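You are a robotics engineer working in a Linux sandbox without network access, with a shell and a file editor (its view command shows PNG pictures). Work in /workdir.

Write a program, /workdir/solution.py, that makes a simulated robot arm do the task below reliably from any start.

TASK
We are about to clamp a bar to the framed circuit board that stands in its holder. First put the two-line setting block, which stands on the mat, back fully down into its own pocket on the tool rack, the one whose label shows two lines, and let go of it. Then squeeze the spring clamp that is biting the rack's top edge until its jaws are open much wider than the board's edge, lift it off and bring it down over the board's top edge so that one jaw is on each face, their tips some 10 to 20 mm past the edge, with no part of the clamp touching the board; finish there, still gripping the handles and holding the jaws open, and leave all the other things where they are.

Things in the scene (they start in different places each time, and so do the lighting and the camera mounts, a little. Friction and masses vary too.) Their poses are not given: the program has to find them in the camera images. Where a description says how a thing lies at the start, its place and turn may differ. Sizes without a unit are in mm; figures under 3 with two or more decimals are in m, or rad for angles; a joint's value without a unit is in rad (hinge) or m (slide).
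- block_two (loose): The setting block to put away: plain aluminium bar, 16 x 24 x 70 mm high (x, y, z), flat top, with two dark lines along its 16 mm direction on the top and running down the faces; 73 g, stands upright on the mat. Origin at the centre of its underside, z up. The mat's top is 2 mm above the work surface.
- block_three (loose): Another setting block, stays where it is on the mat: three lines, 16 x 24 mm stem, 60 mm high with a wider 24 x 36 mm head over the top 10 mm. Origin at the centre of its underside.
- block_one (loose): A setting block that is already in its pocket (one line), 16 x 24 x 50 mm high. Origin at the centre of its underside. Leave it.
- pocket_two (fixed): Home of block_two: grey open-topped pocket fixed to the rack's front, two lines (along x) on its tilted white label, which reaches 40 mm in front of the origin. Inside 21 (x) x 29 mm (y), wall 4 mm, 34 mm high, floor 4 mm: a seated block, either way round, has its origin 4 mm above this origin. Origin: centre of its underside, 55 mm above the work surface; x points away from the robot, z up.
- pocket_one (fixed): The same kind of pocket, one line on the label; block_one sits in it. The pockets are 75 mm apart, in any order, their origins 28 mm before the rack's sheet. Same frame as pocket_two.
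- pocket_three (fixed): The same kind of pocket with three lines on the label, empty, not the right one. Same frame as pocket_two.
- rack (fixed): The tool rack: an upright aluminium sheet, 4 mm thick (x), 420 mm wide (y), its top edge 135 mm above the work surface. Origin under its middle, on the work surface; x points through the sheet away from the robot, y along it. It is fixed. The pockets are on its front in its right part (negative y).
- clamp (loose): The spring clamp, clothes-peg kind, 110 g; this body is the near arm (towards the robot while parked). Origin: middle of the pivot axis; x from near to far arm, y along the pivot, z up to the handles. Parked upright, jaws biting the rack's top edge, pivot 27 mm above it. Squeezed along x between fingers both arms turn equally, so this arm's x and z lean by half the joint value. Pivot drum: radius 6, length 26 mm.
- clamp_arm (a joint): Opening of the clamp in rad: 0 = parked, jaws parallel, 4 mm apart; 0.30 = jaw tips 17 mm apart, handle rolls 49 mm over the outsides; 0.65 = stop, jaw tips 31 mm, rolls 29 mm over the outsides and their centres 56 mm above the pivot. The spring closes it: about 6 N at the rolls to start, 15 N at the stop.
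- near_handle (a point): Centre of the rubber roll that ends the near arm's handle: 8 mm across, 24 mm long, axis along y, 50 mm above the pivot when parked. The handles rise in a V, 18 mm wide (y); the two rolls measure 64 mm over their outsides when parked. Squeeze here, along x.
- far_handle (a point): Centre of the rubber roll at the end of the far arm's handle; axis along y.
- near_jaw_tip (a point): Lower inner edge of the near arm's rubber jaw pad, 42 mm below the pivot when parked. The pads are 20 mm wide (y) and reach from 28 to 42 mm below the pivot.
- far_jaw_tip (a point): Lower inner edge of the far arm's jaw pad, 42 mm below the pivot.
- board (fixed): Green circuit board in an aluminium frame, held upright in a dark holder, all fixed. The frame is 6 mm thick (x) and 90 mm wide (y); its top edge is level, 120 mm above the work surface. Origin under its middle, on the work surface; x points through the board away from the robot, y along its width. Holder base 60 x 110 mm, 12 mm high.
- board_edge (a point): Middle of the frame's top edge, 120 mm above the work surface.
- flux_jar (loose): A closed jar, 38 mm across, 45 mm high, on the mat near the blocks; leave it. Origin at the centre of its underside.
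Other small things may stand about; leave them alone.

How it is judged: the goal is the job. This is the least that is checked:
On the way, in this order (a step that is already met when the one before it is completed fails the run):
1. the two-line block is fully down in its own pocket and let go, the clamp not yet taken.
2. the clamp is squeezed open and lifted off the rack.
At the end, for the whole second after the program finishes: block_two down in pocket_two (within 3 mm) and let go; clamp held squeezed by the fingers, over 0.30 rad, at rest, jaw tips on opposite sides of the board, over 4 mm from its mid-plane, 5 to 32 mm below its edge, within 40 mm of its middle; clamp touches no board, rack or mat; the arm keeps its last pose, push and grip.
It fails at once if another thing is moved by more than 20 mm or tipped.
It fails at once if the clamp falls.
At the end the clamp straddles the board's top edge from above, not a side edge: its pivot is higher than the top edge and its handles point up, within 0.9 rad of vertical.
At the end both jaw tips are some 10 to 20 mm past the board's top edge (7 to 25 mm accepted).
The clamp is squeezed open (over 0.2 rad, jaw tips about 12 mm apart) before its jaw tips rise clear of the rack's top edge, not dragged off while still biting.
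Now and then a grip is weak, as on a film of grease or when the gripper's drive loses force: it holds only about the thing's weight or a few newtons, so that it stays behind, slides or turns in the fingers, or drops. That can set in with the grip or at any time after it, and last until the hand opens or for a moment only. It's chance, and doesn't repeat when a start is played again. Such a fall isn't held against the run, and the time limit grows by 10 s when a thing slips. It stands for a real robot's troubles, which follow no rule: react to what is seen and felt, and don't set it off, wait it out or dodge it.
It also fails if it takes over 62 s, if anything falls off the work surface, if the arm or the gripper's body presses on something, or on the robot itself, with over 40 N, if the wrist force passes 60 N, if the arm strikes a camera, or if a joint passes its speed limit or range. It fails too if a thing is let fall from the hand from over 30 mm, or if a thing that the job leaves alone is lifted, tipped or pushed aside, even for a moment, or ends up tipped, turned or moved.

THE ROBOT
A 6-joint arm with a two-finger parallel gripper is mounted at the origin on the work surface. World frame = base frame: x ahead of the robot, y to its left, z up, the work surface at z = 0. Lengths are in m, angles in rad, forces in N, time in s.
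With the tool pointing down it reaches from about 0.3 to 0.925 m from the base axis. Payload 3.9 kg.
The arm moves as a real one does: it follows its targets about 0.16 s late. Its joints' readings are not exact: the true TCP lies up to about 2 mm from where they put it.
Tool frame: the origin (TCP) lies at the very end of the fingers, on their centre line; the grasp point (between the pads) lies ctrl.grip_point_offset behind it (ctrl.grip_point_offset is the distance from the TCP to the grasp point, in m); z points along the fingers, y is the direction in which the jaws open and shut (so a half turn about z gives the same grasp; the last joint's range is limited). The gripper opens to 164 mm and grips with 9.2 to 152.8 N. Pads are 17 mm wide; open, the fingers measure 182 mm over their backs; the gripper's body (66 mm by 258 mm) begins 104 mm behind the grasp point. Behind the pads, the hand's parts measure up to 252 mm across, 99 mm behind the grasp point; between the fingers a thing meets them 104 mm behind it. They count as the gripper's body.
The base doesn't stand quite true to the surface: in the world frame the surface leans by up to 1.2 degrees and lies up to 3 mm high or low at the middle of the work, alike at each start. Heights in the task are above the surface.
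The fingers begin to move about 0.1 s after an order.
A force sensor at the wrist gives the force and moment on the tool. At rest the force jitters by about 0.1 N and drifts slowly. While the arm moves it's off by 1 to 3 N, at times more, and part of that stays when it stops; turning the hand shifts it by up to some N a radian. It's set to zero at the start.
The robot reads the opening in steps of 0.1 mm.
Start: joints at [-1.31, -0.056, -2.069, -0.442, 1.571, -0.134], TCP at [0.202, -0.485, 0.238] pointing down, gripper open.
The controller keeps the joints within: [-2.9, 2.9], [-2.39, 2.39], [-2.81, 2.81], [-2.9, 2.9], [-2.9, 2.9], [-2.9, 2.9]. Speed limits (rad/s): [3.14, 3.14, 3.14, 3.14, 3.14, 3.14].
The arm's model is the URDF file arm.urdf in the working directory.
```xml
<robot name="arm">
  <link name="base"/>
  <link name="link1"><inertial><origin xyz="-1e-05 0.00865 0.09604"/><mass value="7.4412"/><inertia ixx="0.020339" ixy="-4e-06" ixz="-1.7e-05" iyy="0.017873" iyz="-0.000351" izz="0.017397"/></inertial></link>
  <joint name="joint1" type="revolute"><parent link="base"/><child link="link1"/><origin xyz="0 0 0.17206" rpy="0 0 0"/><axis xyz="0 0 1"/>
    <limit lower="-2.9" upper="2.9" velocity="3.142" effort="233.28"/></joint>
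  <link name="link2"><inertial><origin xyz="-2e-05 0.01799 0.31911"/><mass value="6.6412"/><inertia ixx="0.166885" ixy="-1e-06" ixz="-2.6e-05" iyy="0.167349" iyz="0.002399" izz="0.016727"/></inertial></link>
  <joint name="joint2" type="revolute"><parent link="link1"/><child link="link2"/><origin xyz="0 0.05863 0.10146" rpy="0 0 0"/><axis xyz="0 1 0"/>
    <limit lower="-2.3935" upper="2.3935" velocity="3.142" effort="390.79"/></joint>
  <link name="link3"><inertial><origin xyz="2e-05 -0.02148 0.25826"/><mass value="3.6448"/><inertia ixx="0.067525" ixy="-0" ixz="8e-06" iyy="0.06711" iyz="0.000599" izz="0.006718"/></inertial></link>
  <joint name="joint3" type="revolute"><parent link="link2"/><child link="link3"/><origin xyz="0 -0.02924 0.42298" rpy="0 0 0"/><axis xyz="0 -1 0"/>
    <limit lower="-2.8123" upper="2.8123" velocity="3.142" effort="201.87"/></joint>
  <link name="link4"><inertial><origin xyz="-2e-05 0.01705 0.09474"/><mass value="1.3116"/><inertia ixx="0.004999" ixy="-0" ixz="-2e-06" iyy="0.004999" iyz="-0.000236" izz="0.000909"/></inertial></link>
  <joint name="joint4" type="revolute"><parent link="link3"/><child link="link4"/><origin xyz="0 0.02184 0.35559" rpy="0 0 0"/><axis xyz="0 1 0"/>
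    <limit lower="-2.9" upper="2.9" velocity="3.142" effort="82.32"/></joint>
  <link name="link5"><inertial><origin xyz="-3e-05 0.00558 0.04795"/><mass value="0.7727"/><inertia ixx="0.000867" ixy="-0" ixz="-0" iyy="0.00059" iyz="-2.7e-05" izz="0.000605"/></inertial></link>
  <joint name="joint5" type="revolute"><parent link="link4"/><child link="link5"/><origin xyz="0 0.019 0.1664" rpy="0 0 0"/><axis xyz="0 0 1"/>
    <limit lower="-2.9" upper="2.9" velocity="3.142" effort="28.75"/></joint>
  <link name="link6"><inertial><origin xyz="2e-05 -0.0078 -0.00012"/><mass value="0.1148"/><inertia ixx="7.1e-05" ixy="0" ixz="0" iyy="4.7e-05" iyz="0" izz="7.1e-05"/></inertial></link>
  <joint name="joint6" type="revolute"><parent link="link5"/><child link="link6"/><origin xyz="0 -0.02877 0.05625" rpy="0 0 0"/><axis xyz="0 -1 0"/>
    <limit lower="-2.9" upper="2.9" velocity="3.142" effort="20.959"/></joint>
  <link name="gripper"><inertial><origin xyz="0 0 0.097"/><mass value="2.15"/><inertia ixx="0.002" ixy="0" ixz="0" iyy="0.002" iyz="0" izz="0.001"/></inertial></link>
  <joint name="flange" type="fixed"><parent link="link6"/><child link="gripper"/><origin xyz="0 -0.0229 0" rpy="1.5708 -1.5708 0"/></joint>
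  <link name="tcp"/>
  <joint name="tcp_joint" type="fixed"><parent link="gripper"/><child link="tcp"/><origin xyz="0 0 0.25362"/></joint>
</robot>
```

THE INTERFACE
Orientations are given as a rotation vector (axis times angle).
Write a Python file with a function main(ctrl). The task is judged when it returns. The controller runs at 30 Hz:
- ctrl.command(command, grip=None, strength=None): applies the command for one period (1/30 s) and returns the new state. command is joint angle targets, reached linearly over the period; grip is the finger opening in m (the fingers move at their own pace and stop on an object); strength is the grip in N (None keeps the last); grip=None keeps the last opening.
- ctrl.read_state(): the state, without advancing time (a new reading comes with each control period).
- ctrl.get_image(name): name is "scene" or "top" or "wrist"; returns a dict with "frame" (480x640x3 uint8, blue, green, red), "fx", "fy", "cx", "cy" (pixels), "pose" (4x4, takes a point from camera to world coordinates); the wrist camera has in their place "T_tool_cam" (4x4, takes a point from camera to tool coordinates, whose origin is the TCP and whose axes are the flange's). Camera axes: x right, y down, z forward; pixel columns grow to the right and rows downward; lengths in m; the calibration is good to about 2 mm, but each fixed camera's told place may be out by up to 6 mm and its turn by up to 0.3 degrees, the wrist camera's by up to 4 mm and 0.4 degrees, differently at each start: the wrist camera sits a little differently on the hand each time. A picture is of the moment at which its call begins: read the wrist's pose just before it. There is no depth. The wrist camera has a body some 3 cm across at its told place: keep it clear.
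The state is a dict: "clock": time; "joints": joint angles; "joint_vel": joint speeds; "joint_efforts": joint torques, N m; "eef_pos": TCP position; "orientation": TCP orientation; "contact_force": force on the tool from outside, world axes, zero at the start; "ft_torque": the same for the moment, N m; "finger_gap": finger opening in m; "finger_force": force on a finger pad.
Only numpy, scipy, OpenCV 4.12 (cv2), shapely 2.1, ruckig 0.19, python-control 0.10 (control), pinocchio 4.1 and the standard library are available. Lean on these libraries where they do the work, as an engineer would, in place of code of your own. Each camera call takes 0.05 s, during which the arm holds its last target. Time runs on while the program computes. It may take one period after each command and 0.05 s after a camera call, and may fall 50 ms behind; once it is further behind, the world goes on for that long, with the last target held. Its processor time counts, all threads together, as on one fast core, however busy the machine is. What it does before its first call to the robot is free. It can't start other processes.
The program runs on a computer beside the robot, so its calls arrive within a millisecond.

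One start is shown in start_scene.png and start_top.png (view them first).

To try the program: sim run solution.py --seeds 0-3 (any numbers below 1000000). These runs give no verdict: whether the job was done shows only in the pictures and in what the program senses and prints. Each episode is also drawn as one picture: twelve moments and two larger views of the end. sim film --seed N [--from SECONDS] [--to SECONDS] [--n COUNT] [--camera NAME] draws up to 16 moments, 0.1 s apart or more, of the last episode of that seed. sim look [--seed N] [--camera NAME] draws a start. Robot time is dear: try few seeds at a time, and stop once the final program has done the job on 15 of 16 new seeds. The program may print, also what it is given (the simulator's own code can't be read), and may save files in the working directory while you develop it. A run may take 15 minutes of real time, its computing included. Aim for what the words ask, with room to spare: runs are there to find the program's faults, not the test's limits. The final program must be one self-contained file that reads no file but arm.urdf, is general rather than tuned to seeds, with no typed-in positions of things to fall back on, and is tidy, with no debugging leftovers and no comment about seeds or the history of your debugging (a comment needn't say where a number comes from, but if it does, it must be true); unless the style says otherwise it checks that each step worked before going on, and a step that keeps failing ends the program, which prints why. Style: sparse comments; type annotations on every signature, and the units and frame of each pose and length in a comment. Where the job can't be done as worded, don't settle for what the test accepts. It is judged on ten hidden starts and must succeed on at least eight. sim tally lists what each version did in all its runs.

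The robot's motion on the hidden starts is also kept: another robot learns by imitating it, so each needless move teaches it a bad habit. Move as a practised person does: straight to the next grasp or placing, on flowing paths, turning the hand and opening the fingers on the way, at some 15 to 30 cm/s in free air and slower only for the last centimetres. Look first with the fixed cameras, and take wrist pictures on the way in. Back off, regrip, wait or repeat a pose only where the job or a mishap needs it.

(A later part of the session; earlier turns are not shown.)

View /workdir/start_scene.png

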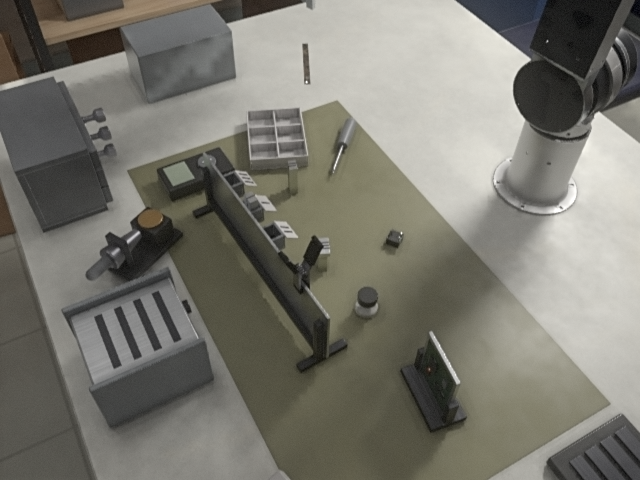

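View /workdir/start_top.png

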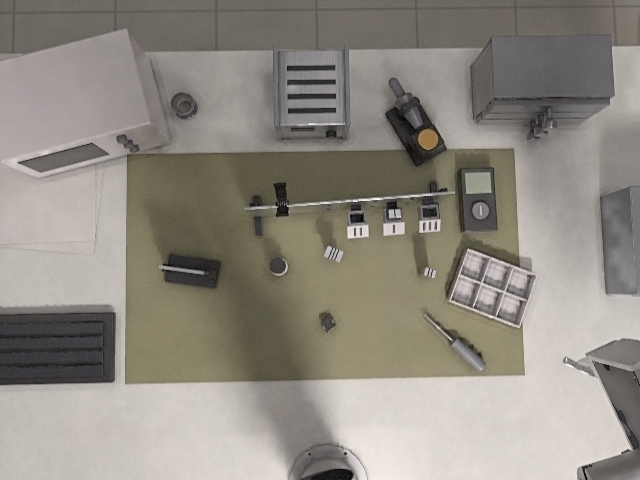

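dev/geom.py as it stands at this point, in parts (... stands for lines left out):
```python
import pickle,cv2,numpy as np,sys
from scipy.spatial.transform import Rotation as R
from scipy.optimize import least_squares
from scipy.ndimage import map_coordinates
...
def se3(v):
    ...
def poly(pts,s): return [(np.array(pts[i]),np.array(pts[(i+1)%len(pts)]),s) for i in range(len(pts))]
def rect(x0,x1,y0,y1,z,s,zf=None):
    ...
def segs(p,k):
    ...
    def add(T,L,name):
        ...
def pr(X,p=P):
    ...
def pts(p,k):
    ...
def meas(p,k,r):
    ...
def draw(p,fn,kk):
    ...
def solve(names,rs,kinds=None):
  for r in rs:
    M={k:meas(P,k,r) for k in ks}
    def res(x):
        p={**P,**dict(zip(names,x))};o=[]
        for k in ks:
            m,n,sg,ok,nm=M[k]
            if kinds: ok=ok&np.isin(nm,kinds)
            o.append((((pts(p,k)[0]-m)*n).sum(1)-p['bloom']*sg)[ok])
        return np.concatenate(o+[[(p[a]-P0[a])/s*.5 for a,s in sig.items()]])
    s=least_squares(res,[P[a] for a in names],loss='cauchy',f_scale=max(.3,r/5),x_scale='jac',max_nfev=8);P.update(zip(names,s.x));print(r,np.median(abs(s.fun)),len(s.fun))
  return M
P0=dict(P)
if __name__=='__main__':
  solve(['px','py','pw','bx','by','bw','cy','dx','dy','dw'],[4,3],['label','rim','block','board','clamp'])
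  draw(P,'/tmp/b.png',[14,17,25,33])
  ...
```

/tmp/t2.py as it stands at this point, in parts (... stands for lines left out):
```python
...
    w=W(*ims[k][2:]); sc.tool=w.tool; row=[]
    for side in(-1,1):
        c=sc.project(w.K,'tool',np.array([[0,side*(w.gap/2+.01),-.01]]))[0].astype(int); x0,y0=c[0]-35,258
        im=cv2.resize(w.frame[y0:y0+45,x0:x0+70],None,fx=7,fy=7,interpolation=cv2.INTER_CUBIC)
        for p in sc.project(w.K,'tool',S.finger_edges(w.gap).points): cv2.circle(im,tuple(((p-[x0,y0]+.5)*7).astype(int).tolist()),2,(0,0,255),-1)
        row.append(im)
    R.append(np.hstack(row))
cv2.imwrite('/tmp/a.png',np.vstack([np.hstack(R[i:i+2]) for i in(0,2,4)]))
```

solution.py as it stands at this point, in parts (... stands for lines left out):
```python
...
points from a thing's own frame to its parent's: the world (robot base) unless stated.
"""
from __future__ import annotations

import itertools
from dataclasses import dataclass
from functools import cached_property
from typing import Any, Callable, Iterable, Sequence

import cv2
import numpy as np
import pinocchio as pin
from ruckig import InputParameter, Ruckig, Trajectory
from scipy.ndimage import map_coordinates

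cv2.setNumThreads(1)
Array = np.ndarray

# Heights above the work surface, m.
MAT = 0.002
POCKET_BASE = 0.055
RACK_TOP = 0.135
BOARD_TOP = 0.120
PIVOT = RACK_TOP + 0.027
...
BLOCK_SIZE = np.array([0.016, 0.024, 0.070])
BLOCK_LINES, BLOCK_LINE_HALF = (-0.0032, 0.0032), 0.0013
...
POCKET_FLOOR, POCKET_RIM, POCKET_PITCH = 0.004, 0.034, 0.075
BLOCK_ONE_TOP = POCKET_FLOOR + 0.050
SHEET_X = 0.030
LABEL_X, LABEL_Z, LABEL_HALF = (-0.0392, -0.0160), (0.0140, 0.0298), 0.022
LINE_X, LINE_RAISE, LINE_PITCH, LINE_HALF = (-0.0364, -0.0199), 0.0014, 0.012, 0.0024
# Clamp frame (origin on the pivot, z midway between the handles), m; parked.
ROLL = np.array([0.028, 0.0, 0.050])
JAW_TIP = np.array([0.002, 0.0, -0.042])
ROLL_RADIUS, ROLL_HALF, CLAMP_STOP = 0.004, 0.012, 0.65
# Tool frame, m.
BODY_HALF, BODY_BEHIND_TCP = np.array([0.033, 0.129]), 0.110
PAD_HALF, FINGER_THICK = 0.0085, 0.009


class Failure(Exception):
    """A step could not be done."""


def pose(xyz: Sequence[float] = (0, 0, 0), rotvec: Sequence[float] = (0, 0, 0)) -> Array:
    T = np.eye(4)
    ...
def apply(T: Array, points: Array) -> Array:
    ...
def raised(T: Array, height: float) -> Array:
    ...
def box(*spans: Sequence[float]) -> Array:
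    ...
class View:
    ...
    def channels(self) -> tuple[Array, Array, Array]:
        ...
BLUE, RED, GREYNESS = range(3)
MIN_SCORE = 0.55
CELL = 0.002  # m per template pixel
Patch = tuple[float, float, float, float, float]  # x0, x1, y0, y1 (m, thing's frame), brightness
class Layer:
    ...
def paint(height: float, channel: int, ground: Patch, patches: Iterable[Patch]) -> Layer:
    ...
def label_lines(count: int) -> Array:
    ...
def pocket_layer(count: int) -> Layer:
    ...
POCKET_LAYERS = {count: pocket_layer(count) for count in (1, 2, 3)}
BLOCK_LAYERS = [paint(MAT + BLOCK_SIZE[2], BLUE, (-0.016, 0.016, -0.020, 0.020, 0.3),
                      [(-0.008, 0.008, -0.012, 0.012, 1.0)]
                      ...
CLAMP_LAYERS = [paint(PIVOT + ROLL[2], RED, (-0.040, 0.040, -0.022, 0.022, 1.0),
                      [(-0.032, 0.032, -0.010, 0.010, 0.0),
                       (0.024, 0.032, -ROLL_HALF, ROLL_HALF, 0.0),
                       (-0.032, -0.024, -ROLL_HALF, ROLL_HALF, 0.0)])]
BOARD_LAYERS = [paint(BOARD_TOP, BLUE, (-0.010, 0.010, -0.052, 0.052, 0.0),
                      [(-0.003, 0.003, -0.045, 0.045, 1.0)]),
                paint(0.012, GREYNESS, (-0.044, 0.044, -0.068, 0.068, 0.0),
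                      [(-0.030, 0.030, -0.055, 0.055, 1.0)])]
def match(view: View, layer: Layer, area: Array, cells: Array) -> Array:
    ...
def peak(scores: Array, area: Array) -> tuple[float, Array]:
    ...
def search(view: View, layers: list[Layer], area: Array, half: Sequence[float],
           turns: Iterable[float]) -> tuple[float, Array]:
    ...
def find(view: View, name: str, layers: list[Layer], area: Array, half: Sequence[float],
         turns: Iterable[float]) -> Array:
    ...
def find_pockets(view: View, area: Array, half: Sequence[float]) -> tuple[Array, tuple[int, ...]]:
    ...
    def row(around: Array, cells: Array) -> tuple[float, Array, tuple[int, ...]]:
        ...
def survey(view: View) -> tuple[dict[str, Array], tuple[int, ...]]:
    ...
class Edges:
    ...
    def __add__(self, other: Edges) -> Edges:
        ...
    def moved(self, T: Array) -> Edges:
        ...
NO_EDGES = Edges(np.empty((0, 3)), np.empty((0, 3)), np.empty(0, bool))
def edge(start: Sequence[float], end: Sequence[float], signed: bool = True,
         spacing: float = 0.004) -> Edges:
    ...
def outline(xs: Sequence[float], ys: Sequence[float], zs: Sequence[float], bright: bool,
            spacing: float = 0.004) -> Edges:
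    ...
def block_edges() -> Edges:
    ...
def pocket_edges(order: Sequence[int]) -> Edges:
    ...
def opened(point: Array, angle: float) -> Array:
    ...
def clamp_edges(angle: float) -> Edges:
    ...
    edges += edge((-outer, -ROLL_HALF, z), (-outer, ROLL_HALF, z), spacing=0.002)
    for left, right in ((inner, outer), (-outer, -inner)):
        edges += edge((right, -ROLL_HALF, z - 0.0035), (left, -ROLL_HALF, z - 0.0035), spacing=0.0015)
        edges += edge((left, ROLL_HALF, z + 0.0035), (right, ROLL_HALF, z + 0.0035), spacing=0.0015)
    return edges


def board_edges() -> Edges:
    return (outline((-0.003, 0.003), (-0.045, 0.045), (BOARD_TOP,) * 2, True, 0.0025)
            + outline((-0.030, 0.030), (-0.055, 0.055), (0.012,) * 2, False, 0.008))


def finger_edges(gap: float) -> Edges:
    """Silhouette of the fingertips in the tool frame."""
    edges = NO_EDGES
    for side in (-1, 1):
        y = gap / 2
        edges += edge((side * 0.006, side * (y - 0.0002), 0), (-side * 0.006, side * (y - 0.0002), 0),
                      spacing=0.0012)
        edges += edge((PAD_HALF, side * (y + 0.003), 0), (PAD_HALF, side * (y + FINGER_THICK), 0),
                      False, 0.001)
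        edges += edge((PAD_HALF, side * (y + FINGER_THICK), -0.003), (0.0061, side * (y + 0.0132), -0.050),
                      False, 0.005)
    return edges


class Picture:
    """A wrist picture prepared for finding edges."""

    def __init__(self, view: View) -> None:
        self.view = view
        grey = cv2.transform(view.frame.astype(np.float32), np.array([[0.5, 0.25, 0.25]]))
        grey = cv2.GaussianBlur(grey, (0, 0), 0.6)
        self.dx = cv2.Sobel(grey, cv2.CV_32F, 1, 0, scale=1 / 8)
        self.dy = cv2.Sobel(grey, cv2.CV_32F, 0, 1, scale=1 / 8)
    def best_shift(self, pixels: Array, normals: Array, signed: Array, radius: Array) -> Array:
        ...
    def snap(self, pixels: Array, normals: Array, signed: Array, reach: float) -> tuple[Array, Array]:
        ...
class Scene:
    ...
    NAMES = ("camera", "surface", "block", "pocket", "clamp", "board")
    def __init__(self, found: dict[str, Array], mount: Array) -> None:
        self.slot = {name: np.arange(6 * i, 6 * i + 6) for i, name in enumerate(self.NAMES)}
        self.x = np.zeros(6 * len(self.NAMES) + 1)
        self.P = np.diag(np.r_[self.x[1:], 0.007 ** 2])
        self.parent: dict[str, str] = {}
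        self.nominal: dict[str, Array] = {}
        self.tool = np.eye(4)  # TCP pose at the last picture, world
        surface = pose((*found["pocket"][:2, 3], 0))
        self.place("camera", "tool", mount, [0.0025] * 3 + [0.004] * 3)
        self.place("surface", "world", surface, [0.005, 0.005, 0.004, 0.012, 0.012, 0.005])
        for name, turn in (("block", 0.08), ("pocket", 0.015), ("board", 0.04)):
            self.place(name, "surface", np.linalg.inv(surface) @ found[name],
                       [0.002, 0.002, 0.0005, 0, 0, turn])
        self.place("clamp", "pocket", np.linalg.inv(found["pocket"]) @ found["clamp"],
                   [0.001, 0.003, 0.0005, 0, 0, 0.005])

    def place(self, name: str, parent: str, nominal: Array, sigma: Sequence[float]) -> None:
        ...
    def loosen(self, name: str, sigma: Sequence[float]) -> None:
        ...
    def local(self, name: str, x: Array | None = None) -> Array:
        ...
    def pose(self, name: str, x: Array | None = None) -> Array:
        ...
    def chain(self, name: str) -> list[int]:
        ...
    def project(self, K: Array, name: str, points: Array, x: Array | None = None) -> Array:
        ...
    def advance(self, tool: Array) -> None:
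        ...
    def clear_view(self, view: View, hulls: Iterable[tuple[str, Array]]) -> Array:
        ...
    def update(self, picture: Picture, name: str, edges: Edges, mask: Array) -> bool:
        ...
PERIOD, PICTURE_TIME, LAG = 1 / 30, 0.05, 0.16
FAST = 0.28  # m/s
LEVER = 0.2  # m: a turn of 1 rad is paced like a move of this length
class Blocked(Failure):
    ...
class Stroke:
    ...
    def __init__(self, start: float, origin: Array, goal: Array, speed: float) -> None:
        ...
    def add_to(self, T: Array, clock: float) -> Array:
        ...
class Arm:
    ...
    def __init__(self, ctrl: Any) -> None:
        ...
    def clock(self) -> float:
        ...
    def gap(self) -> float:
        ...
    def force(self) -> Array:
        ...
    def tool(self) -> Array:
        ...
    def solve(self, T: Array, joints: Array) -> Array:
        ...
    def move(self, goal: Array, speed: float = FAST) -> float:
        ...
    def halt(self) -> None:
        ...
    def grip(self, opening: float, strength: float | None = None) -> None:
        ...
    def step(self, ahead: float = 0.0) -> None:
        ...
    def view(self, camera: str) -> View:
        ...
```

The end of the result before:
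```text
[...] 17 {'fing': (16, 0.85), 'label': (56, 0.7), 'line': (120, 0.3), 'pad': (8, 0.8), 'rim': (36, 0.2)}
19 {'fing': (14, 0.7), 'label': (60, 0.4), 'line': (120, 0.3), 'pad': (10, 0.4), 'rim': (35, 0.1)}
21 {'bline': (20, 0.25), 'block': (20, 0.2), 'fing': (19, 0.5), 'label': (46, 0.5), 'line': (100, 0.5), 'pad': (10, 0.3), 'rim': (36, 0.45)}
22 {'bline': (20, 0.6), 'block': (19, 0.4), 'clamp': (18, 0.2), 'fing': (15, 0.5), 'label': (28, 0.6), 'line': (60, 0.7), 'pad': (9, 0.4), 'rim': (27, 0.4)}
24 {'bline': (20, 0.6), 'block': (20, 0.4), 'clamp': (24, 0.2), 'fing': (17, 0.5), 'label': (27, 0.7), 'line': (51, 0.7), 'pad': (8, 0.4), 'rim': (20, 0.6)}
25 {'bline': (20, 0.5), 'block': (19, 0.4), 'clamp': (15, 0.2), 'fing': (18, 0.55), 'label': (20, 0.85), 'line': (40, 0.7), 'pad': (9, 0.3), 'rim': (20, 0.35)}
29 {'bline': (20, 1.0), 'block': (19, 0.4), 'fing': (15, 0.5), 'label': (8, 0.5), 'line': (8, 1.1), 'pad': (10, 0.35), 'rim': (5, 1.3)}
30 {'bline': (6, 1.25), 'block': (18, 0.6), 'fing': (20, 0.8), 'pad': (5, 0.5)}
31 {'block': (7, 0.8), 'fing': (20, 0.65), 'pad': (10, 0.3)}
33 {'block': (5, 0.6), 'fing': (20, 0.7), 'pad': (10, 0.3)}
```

```bash
cd /workdir; python3 - <<'E'
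s=open('dev/geom.py').read()
a=s.index("    s=least_squares");b=s.index("  return M")
s=s[:a]+"""    x=np.array([P[a] for a in names],float);e=res(x);J=np.array([(res(x+1e-6*v)-e)/1e-6 for v in np.eye(len(x))]).T
    d=x*0;lam=np.diag([.01 if a in('u0','v0','bloom') else 100. for a in names])
    for _ in range(5):
        w=1/(1+((e+J@d)/max(.3,r/4))**2);d=-np.linalg.solve((J.T*w)@J+lam,J.T@(w*e))
    P.update(zip(names,x+d));print(r,np.median(abs(e+J@d)),len(e))
"""+s[b:]
open('dev/geom.py','w').write(s)
E
python3 dev/geom.py 2>&1 | cut -c1-1300
```

```text
4 0.3769099525632519 1375
3 0.392154897817276 1382
3 0.1528647974188676 3517
3 0.156479785879055 3518
2 0.14916691581045693 3502
2 0.1579543763791389 3499
2 0.16074498533074888 3500
1.5 0.14344234809565254 3477
1.5 0.11788861590194732 3475
{'mx': 0.0029, 'my': -0.00111, 'mz': -0.00044, 'ma': 0.01658, 'mb': -0.00333, 'mc': -0.00049, 'h': -0.00156, 'ta': 0.00586, 'tb': 0.01194, 'pz': -0.00149, 'u0': -1.4139, 'v0': -3.51868, 'k1': 0.01271, 'fs': 1.00605, 'lr': 0.00136, 'px': 0.58104, 'py': -0.03011, 'pw': 0.10902, 'bx': 0.4784, 'by': 0.04151, 'bw': 0.21215, 'cy': 0.15896, 'dx': 0.48714, 'dy': 0.27587, 'dw': 0.23836, 'dt': -0.00056, 'lx0': -0.01608, 'lz0': 0.03018, 'lx1': -0.03925, 'lz1': 0.01453, 'lw': 0.02207, 's0': 0.16794, 's1': 0.88194, 'sp': 0.01197, 'sw': 0.00244, 'bp': 0.00321, 'bs': 0.00133, 'sheet': 0.02988, 'bloom': 0.08993, 'fx': 0.0085, 'fy': 0.00868, 'fz': 0.0, 'fy2': 0.01192, 'fx2': 0.00806, 'cr': 0.03176, 'cz': 0.0, 'pad': -0.00023, 'bodyx': 0.033, 'bodyz': -0.125}
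0 {'fing': (16, 0.14), 'pad': (10, 0.19)}
0 {'fing': (16, 0.14), 'pad': (10, 0.19)}
3 {'fing': (20, 0.2), 'pad': (7, 0.41)}
4 {'fing': (19, 0.1), 'label': (15, 0.2), 'line': (20, 0.1), 'pad': (10, 0.11)}
5 {'fing': (20, 0.1), 'label': (40, 0.3), 'line': (80, 0.15), 'pad': (10, 0.11), 'rim': (20, 0.3)}
6 {'fing': (17, 0.1), 'label': (60, 0.2), 'line': (120, 0.15), 'pad': (8, 0.26), 'rim': (36, 0.2)}
7 {'bline': (20, 0.1), 'block': (13, 0.32), 'fing': (20, 0.1), 'label': (44, 0.15), 'line': (100, 0.2), 'pad': (10, 0.11), 'rim': (37, 0.1)}
8 {'bline': (20, 0.1), 'block': (18, 0.29), 'fing': (20, 0.1), 'label': (40, 0.1), 'line': (100, 0.1), 'pad': (10, 0.15), 'rim': (36, 0.1)}
10 {'bline': (20, 0.1), 'block': (17, 0.28), 'fing': (20, 0.1), 'label': (40, 0.1), 'line': (100, 0.1), 'pad': (10, 0.15), 'rim': (36, 0.15)}
12 {'bline': (20, 0.1), 'block': (12, 0.48), 'fing': (20, 0.1), 'label': (32, 0.11), 'line': (85, 0.1), 'pad': (10, 0.15), 'rim': (31, 0.2)}
14 {'bline': (20, 0.1), 'block': (9, 0.49), 'fing': (20, 0.05), 'label': (30, 0.15), 'line': (73, 0.11), 'pad': (10, 0.15), 'rim': (24, 0.15)}
16 {'bline': (20, 0.1), 'block': (17, 0.3), 'fing': (20, 0.1), 'label': (40, 0.1), 'line': (100, 0.1), 'pad': (10, 0.25), 'rim': (36, 0.2)}
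17 {'fing': (17, 0.2), 'label': (60, 0.25), 'line': (120, 0.3), 'pad': (10, 0.54), 'rim': (36, 0.2)}
19 {'fing': (13, 0.1), 'label': (60, 0.1), 'line': (120, 0.2), 'pad': (10, 0.11), 'rim': (35, 0.1)}
21 {'bline': (20, 0.19), 'block': (20, 0.21), 'fing': (19, 0.2), 'label': (46, 0.11), 'line': (100, 0.2), 'pad': (9, 0.11), 'rim': (37, 0.39)}
22 {'bline': (20, 0.1), 'block': (20, 0.52), 'clamp': (18, 0.11), 'fing': (16, 0.2), 'label': (28, 0.2), 'line': (60, 0.1), 'pad': (8, 0.15), 'rim': (27, 0.3)}
24 {'bline': (20, 0.1), 'block': (20, 0.5), 'clamp': (30, 0.29), 'fing': (17, 0.2), 'label': (27, 0.3), 'line': (49, 0.19), 'pad': (7, 0.2), 'rim': (20, 0.2)}
25 {'bline': (20, 0.1), 'block': (20, 0.58), 'clamp': (15, 0.21), 'fing': (18, 0.15), 'label': (20, 0.2), 'line': (40, 0.1), 'pad': (9, 0.2), 'rim': (20, 0.2)}
29 {'bline': (20, 0.2), 'block': (20, 0.47), 'fing': (14, 0.1), 'label': (8, 0.31), 'line': (6, 0.25), 'pad': (10, 0.1), 'rim': (5, 0.6)}
30 {'bline': (20, 0.2), 'block': (19, 0.5), 'board': (11, 0.29), 'fing': (19, 0.11), 'pad': (6, 0.2)}
31 {'block': (5, 0.59), 'board': (13, 0.1), 'fing': (20, 0.1), 'pad': (10, 0.05)}
33 {'block': (5, 0.79), 'board': (13, 0.19), 'fing': (20, 0.09), 'pad': (10, 0.1)}
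```

```bash
cd /workdir; python3 - <<'E'
s=open('solution.py').read()
a=s.index("def board_edges");b=s.index("class Picture")
s=s[:a]+'''def board_edges() -> Edges:
    return outline((-0.003, 0.003), (-0.045, 0.045), (BOARD_TOP,) * 2, True, 0.002)


def finger_edges(gap: float) -> Edges:
    """Silhouette of the fingertips in the tool frame."""
    edges = NO_EDGES
    for side in (-1, 1):
        pad, back = side * (gap / 2 - 0.0002), side * (gap / 2 + 0.0087)
        edges += edge((side * 0.006, pad, -0.0015), (-side * 0.006, pad, -0.0015), spacing=0.0012)
        edges += edge((PAD_HALF, pad + side * 0.003, 0), (PAD_HALF, back, 0), False, 0.001)
        edges += edge((PAD_HALF, back, -0.003), (0.008, back + side * 0.0032, -0.050), False, 0.005)
    return edges


def finger_hulls(gap: float) -> list[Array]:
    """Corners of the two fingers, with a margin, in the tool frame."""
    hull = np.r_[box((-0.010, 0.010), (gap / 2 - 0.001, gap / 2 + 0.011), (0.001,)),
                 box((-0.010, 0.010), (gap / 2 - 0.001, gap / 2 + 0.016), (-0.080,))]
    return [hull, hull * (1, -1, 1)]


'''+s[b:]
s=s.replace("[0.0025] * 3 + [0.004] * 3","[0.0025] * 3 + [0.007, 0.005, 0.004]").replace("PAD_HALF, FINGER_THICK = 0.0085, 0.009","PAD_HALF = 0.0085")
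s=s.replace("from typing import Any, Callable, Iterable, Sequence","from typing import Any, Callable, Iterable, Sequence").replace("from scipy.ndimage import map_coordinates","from scipy.ndimage import map_coordinates\nfrom shapely import MultiPoint")
open('dev/base.txt','w').write(s)
E
cat > dev/task.txt <<'E'


# ---------------------------------------------------------------- the job

Aim = Callable[[], Array]  # TCP pose (world) by the latest estimates
DOWN = pose(rotvec=(np.pi, 0, 0))
BLOCK_GRIP, CLAMP_GRIP = 40.0, 45.0  # N
ROLL_DEPTH = 0.015  # m from the fingertips up to the rolls' centres
TIP_DEPTH = 0.015  # m from the board's edge down to the jaw tips
LOOK_EVERY = 0.3  # s
TRIES = 4


class Slipped(Failure):
    """The held thing is no longer properly in the fingers."""


def heading(T: Array) -> float:
    return float(np.arctan2(T[1, 0], T[0, 0]))


def top_grasp(height: float, turn: float) -> Array:
    """TCP pose in a thing's frame: pointing down at height (m), its x turned by turn (rad)."""
    return pose((0, 0, height), (0, 0, turn)) @ DOWN


class Job:
    def __init__(self, ctrl: Any) -> None:
        self.arm = Arm(ctrl)
        found, order = survey(self.arm.view("top"))
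        view = self.arm.view("wrist")
        self.K = view.K
        self.scene = Scene(found, view.camera)
        self.scene.tool = view.tool
        self.edges = {"pocket": pocket_edges(order), "block": block_edges(),
                      "clamp": clamp_edges(0), "board": board_edges()}
        self.seen = dict.fromkeys(self.edges, -np.inf)  # time of the last good fit
        self.looked = -np.inf
        self.finger_fits = 0
        self.held: str | None = None
        self.held_gap = 0.0
        self.held_hull = np.empty((0, 3))  # m, held thing's frame
        self.digest(view, [])

    # ---- looking and moving

    def digest(self, view: View, names: Iterable[str]) -> None:
        scene, picture = self.scene, Picture(view)
        scene.advance(view.tool)
        self.looked = self.arm.clock
        if self.finger_fits < 4 and abs(view.gap - self.arm.opening) < 0.001:
            self.finger_fits += scene.update(picture, "tool", finger_edges(view.gap),
                                             scene.clear_view(view, []))
        hulls = [("tool", hull) for hull in finger_hulls(view.gap)]
        if self.held:
            if scene.update(picture, self.held, self.edges[self.held], scene.clear_view(view, [])):
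                self.seen[self.held] = self.looked
            scene.loosen(self.held, [0.0001, 0, 0.004, 0, 0, 0])
            hulls.append((self.held, self.held_hull))
        mask = scene.clear_view(view, hulls)
        for name in names:
            if scene.update(picture, name, self.edges[name], mask):
                self.seen[name] = self.looked

    def look(self, *names: str) -> None:
        self.digest(self.arm.view("wrist"), names)

    def in_sight(self, name: str) -> bool:
        tool, self.scene.tool = self.scene.tool, self.arm.tool
        u, v = self.scene.project(self.K, name, self.edges[name].points).T
        self.scene.tool = tool
        return np.mean((u > 0) & (u < 640) & (v > 0) & (v < 280)) > 0.3

    def step(self) -> None:
        self.arm.step()
        if np.linalg.norm(self.arm.force) > 20:
            self.arm.halt()
            raise Blocked("the hand ran into something")
        if self.held and abs(self.arm.gap - self.held_gap) > 0.004:
            raise Slipped(f"the {self.held} slipped from the fingers")

    def go(self, aim: Aim, speed: float = FAST, lead: float = 0.0, watch: Sequence[str] = ()) -> None:
        """Move to the aim, steering by wrist pictures of the watched things on the way.

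        Returns `lead` seconds before the target arrives, so that the next move blends in."""
        arm = self.arm
        until = arm.move(aim(), speed) - lead
        while arm.clock < until:
            if watch and arm.clock > self.looked + LOOK_EVERY and (self.held or any(map(self.in_sight, watch))):
                self.look(*watch)
                arm.move(aim(), speed)
            self.step()

    def wait(self, done: Callable[[], bool], timeout: float) -> bool:
        until = self.arm.clock + timeout
        while not done() and self.arm.clock < until:
            self.step()
        return done()

    def arrived(self, within: float) -> bool:
        return np.linalg.norm(self.arm.tool[:3, 3] - self.arm.goal[:3, 3]) < within

    def confirm(self, name: str, aim: Aim, since: float) -> None:
        """Go no closer to a thing until the wrist camera has found it."""
        for _ in range(TRIES):
            if self.seen[name] >= since:
                return
            self.look(name)
            self.go(aim, lead=0.1)
        raise Failure(f"the wrist camera does not find the {name}")

    def close_on(self, name: str, width: float, strength: float) -> None:
        arm = self.arm
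        self.wait(lambda: self.arrived(0.004), 1.0)
        arm.grip(0.0, strength)
        gaps = [arm.gap]

        def closed() -> bool:
            gaps.append(arm.gap)
            return gaps[-1] < width + 0.003 and abs(gaps[-1] - gaps[-2]) < 0.0003 and len(gaps) > 2

        self.wait(closed, 1.5)
        if abs(arm.gap - width) > 0.003:
            raise Slipped(f"the fingers closed to {arm.gap * 1000:.0f} mm on the {name}")

    def hold(self, name: str, in_tool: Array, hull: Array, sigma: Sequence[float]) -> None:
        self.scene.place(name, "tool", in_tool, sigma)
        self.held, self.held_gap, self.held_hull = name, self.arm.gap, hull

    # ---- the block

    def clamp_clearance(self, tool: Array) -> float:
        """Sideways room (m) between the gripper's body at this TCP pose and the parked clamp."""
        reach = ROLL[0] + ROLL_RADIUS
        clamp = apply(self.scene.pose("clamp"), box((-reach, reach), (-0.013, 0.013), (ROLL[2],)))
        body = apply(tool, box(*zip(-BODY_HALF, BODY_HALF), (-BODY_BEHIND_TCP,)))
        return MultiPoint(clamp[:, :2]).convex_hull.distance(MultiPoint(body[:, :2]).convex_hull)

    def plan_block_grasp(self) -> tuple[float, float, float]:
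        """Turn of the hand (rad) on the block and on the pocket, and depth of the grasp (m)."""
        block, pocket = self.scene.pose("block"), self.scene.pose("pocket")
        options = []
        for quarter in range(4):
            turn = quarter * np.pi / 2
            pick = block @ top_grasp(0, turn)
            place_turn = -np.pi / 2 if quarter % 2 else 0.0
            place = pocket @ top_grasp(0, place_turn)
            if abs(heading(pick) - heading(place)) > 2.0:
                continue
            cost = (abs(heading(pick) - heading(self.arm.goal)) + abs(heading(pick) - heading(place))
                    + abs(place_turn + np.pi / 2) + 1000 * max(0, 0.015 - self.clamp_clearance(pick)))
            # A shallow grasp keeps the body above the clamp's handles at the pocket.
            depth = 0.028 if self.clamp_clearance(place) > 0.012 else 0.016
            options.append((cost, turn, place_turn, depth))
        return min(options)[1:]

    def pick_block(self) -> float:
        """Returns the hand's turn on the pocket (rad) that goes with the grasp taken."""
        arm, scene = self.arm, self.scene
        turn, place_turn, depth = self.plan_block_grasp()
        width = BLOCK_SIZE[0] if place_turn else BLOCK_SIZE[1]
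        grasp = top_grasp(BLOCK_SIZE[2] - depth, turn)

        def above(height: float) -> Aim:
            return lambda: raised(scene.pose("block") @ grasp, height)

        began = arm.clock
        arm.grip(width + 0.018)
        self.go(above(depth + 0.080), lead=0.35, watch=("pocket", "block"))
        self.go(above(depth + 0.010), 0.15, lead=0.15, watch=("pocket", "block"))
        self.confirm("block", above(depth + 0.010), began)
        self.go(above(0), 0.10, watch=("block",))
        self.close_on("block", width, BLOCK_GRIP)
        in_tool = np.linalg.inv(grasp)
        in_tool[[0, 2], 3] = (np.linalg.inv(arm.tool) @ scene.pose("block"))[[0, 2], 3]
        hull = box((-0.0095, 0.0095), (-0.0135, 0.0135), (-0.002, BLOCK_SIZE[2]))
        self.hold("block", in_tool, hull, [0.001, 0.0003, 0.0005, 0, 0, 0])
        self.look()
        return place_turn

    def seat_block(self, place_turn: float) -> None:
        arm, scene = self.arm, self.scene
        hand_turn = heading(np.linalg.inv(scene.local("block")))
        seat = pose((0, 0, POCKET_FLOOR), (0, 0, place_turn - hand_turn))

        def above(height: float) -> Aim:
            return lambda: scene.pose("pocket") @ raised(seat, height) @ np.linalg.inv(scene.local("block"))

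        mouth = POCKET_RIM - POCKET_FLOOR
        carry = BLOCK_ONE_TOP - POCKET_FLOOR + 0.014
        lifted = arm.goal.copy()
        lifted[2, 3] = above(carry)()[2, 3]
        self.go(lambda: lifted, lead=0.3, watch=("pocket",))
        self.go(above(carry), lead=0.2, watch=("pocket",))
        self.go(above(mouth + 0.006), 0.10, watch=("pocket",))
        self.go(above(0.002), 0.05, lead=0.12)
        rest = arm.force[2]
        end = arm.move(above(-0.003)(), 0.012)
        self.wait(lambda: arm.force[2] > rest + 3, end - arm.clock + LAG)
        arm.halt()
        error = (np.linalg.inv(scene.pose("pocket") @ seat) @ arm.tool @ scene.local("block"))[2, 3]
        print('seated', error, arm.force)
        self.held = None
        scene.place("block", "pocket", seat, [0.0015, 0.0015, 0.001, 0, 0, 0.08])
        opening = arm.gap + 0.007
        arm.grip(opening)
        self.wait(lambda: arm.gap > opening - 0.003, 1.0)

    # ---- the clamp

    def take_clamp(self) -> None:
        arm, scene = self.arm, self.scene
        grasp = top_grasp(ROLL[2] - ROLL_DEPTH, -np.pi / 2)

        def above(height: float) -> Aim:
            return lambda: raised(scene.pose("clamp") @ grasp, height)

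        began = arm.clock
        hover = ROLL_DEPTH + 0.035
        lifted = arm.goal.copy()
        lifted[2, 3] = above(hover)()[2, 3]
        self.go(lambda: lifted, lead=0.35, watch=("pocket", "block"))
        if self.seen["block"] < began:
            print("block unseen")
        arm.grip(2 * (ROLL[0] + ROLL_RADIUS) + 0.018)
        self.go(above(hover), lead=0.15, watch=("pocket", "clamp"))
        self.go(above(ROLL_DEPTH + 0.010), 0.12, lead=0.1, watch=("clamp",))
        self.confirm("clamp", above(ROLL_DEPTH + 0.010), began)
        self.go(above(0), 0.08, watch=("clamp",))
        roll = opened(ROLL, CLAMP_STOP)
        self.close_on("clamp", 2 * (roll[0] + ROLL_RADIUS), CLAMP_GRIP)
        # The rolls stay on the pads as the handles close, rolling a little: the pivot sinks.
        sink = roll[2] - ROLL[2] + ROLL_RADIUS * CLAMP_STOP / 2
        in_tool = np.linalg.inv(grasp)
        in_tool[[0, 2], 3] = (np.linalg.inv(arm.tool) @ raised(scene.pose("clamp"), -sink))[[0, 2], 3]
        self.edges["clamp"] = clamp_edges(CLAMP_STOP)
        hull = box((-0.024, 0.024), (-0.015, 0.015), (-0.044, roll[2]))
        self.hold("clamp", in_tool, hull, [0.001, 0.0003, 0.0005, 0, 0, 0])
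        self.look()

    def straddle_board(self) -> None:
        arm, scene = self.arm, self.scene
        tip = opened(JAW_TIP, CLAMP_STOP)[2]

        def tips_at(height: float) -> Aim:
            return lambda: (scene.pose("board") @ pose((0, 0, height - tip))
                            @ np.linalg.inv(scene.local("clamp")))

        began = arm.clock
        carry = RACK_TOP + 0.020
        lifted = arm.goal.copy()
        lifted[2, 3] += 0.040
        self.go(lambda: lifted, 0.12, lead=0.1, watch=("board",))
        self.go(tips_at(carry), lead=0.15, watch=("board",))
        self.go(tips_at(BOARD_TOP + 0.010), 0.10, lead=0.1, watch=("board",))
        self.confirm("board", tips_at(BOARD_TOP + 0.010), began)
        self.go(tips_at(BOARD_TOP - TIP_DEPTH), 0.05, watch=("board",))
        self.wait(lambda: self.arrived(0.0003), 1.0)
        self.look("board")


def main(ctrl: Any) -> None:
    try:
        job = Job(ctrl)
        job.seat_block(job.pick_block())
        job.take_clamp()
        job.straddle_board()
        print("Done.")
    except Failure as reason:
        print(f"Stopped: {reason}.")
E
cat dev/base.txt dev/task.txt > solution.py
cat > dev/hook.txt <<'E'


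import pickle as _pk, os as _os
_main=main
class _Rec:
    def __init__(s,c): s.c=c; s.log=[]; s.ims=[]
    def read_state(s): return s.c.read_state()
    def command(s,q,grip=None,strength=None):
        st=s.c.command(q,grip=grip,strength=strength); s.log.append((q,grip,st)); return st
    def get_image(s,n):
        st=s.c.read_state(); im=s.c.get_image(n); s.ims.append((n,st,im)); return im
_D=[]; _ev=[]
_dg=Job.digest
def _digest(self,view,names,*a,**k):
    r=_dg(self,view,names,*a,**k); sc=self.scene
    _D.append(dict(t=self.looked,frame=view.frame,held=self.held,seen=dict(self.seen),x=sc.x.copy(),ff=self.finger_fits,poses={n:sc.pose(n) for n in sc.NAMES},loc={n:sc.local(n) for n in sc.NAMES},tool=view.tool,
      px={n:sc.project(view.K,n,self.edges[n].points) for n in self.edges}))
    _ev.append(self) if not _ev else 0
    return r
Job.digest=_digest
def main(ctrl):
    r=_Rec(ctrl)
    try: _main(r)
    finally:
        for n in ('scene','top','wrist'): r.get_image(n)
        fn=f'data/run_{_os.getpid()}.pkl'; _pk.dump((r.log,r.ims,_D),open(fn,'wb')); print(fn)
E
cat > dev/run.sh <<'E'
#!/bin/bash
cd /workdir; cat solution.py dev/hook.txt > dev/traced.py; sim run dev/traced.py --seeds $1 > /tmp/o; cat /tmp/o | grep -v data/run_
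python3 - <<'P'
import re,os
for s,f in re.findall(r'seed (\d+): .*?(data/run_\d+.pkl)',open('/tmp/o').read(),re.S): os.rename(f,f'data/r{s}.pkl')
P
E
chmod +x dev/run.sh
cat > dev/show.py <<'E'
import pickle,sys,cv2,numpy as np
np.set_printoptions(precision=1,suppress=True,linewidth=220)
log,ims,D=pickle.load(open(f'/workdir/data/r{sys.argv[1]}.pkl','rb'))
t0,t1=(float(sys.argv[2]),float(sys.argv[3])) if len(sys.argv)>2 else (0,99)
W=[]
for d in D:
    if not t0<=d['t']<=t1: continue
    s=[n for n in d['seen'] if d['seen'][n]==d['t']]
    print(f"{d['t']:.2f}",d['ff'],d['tool'][:3,3]*1e3,s,d['x'][8:11]*1e3,*[d['poses'][n][:3,3]*1e3 for n in s if n!=d['held']],'|',d['held'],d['loc'][d['held']][:3,3]*1e3 if d['held'] else '')
    f=cv2.resize(d['frame'][140:310,210:400],None,fx=2,fy=2,interpolation=cv2.INTER_CUBIC)
    for n,px in d['px'].items():
        for p in px[::2]:
            if abs(p).max()<1e3: cv2.circle(f,tuple(((p-[210,140]+.5)*2).astype(int).tolist()),1,(0,255,0) if n in s else (0,0,255),-1)
    cv2.putText(f,f"{d['t']:.2f}",(5,20),0,.6,(0,0,255),2); W.append(f)
W=W[-30:]
while len(W)%5: W.append(W[0]*0)
cv2.imwrite('/tmp/a.png',np.vstack([np.hstack(W[i:i+5]) for i in range(0,len(W),5)]))
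import matplotlib; matplotlib.use('Agg'); import matplotlib.pyplot as p
S=[s for *_,s in log if t0<=s['clock']<=t1]; g=lambda k:np.array([s[k] for s in S]); t=g('clock'); E=g('eef_pos')
f,a=p.subplots(4,1,figsize=(16,11),sharex=True); a[0].plot(t,E); a[1].plot(t[1:],np.linalg.norm(np.diff(E,axis=0),axis=1)/np.diff(t)); a[2].plot(t,g('contact_force')); a[3].plot(t,g('finger_gap')*1e3,t,g('finger_force'))
[x.grid() for x in a]; p.tight_layout(); p.savefig('/tmp/b.png')
E
dev/run.sh 1; python3 dev/show.py 1
```

View /tmp/a.png

View /tmp/b.png

```text
seed 1: ran (1.45 s)
  peaks (forces smoothed over 0.04 s; joint_speed as a share of its limit): {'wrist_N': 0.04, 'joint_speed': 0.0}
  printed:
    Stopped: a pose is out of the arm's reach.
1 run
Traceback (most recent call last):
  File "/workdir/dev/show.py", line 17, in <module>
    cv2.imwrite('/tmp/a.png',np.vstack([np.hstack(W[i:i+5]) for i in range(0,len(W),5)]))
                             ~~~~~~~~~^^^^^^^^^^^^^^^^^^^^^^^^^^^^^^^^^^^^^^^^^^^^^^^^^^
ValueError: need at least one array to concatenate
```

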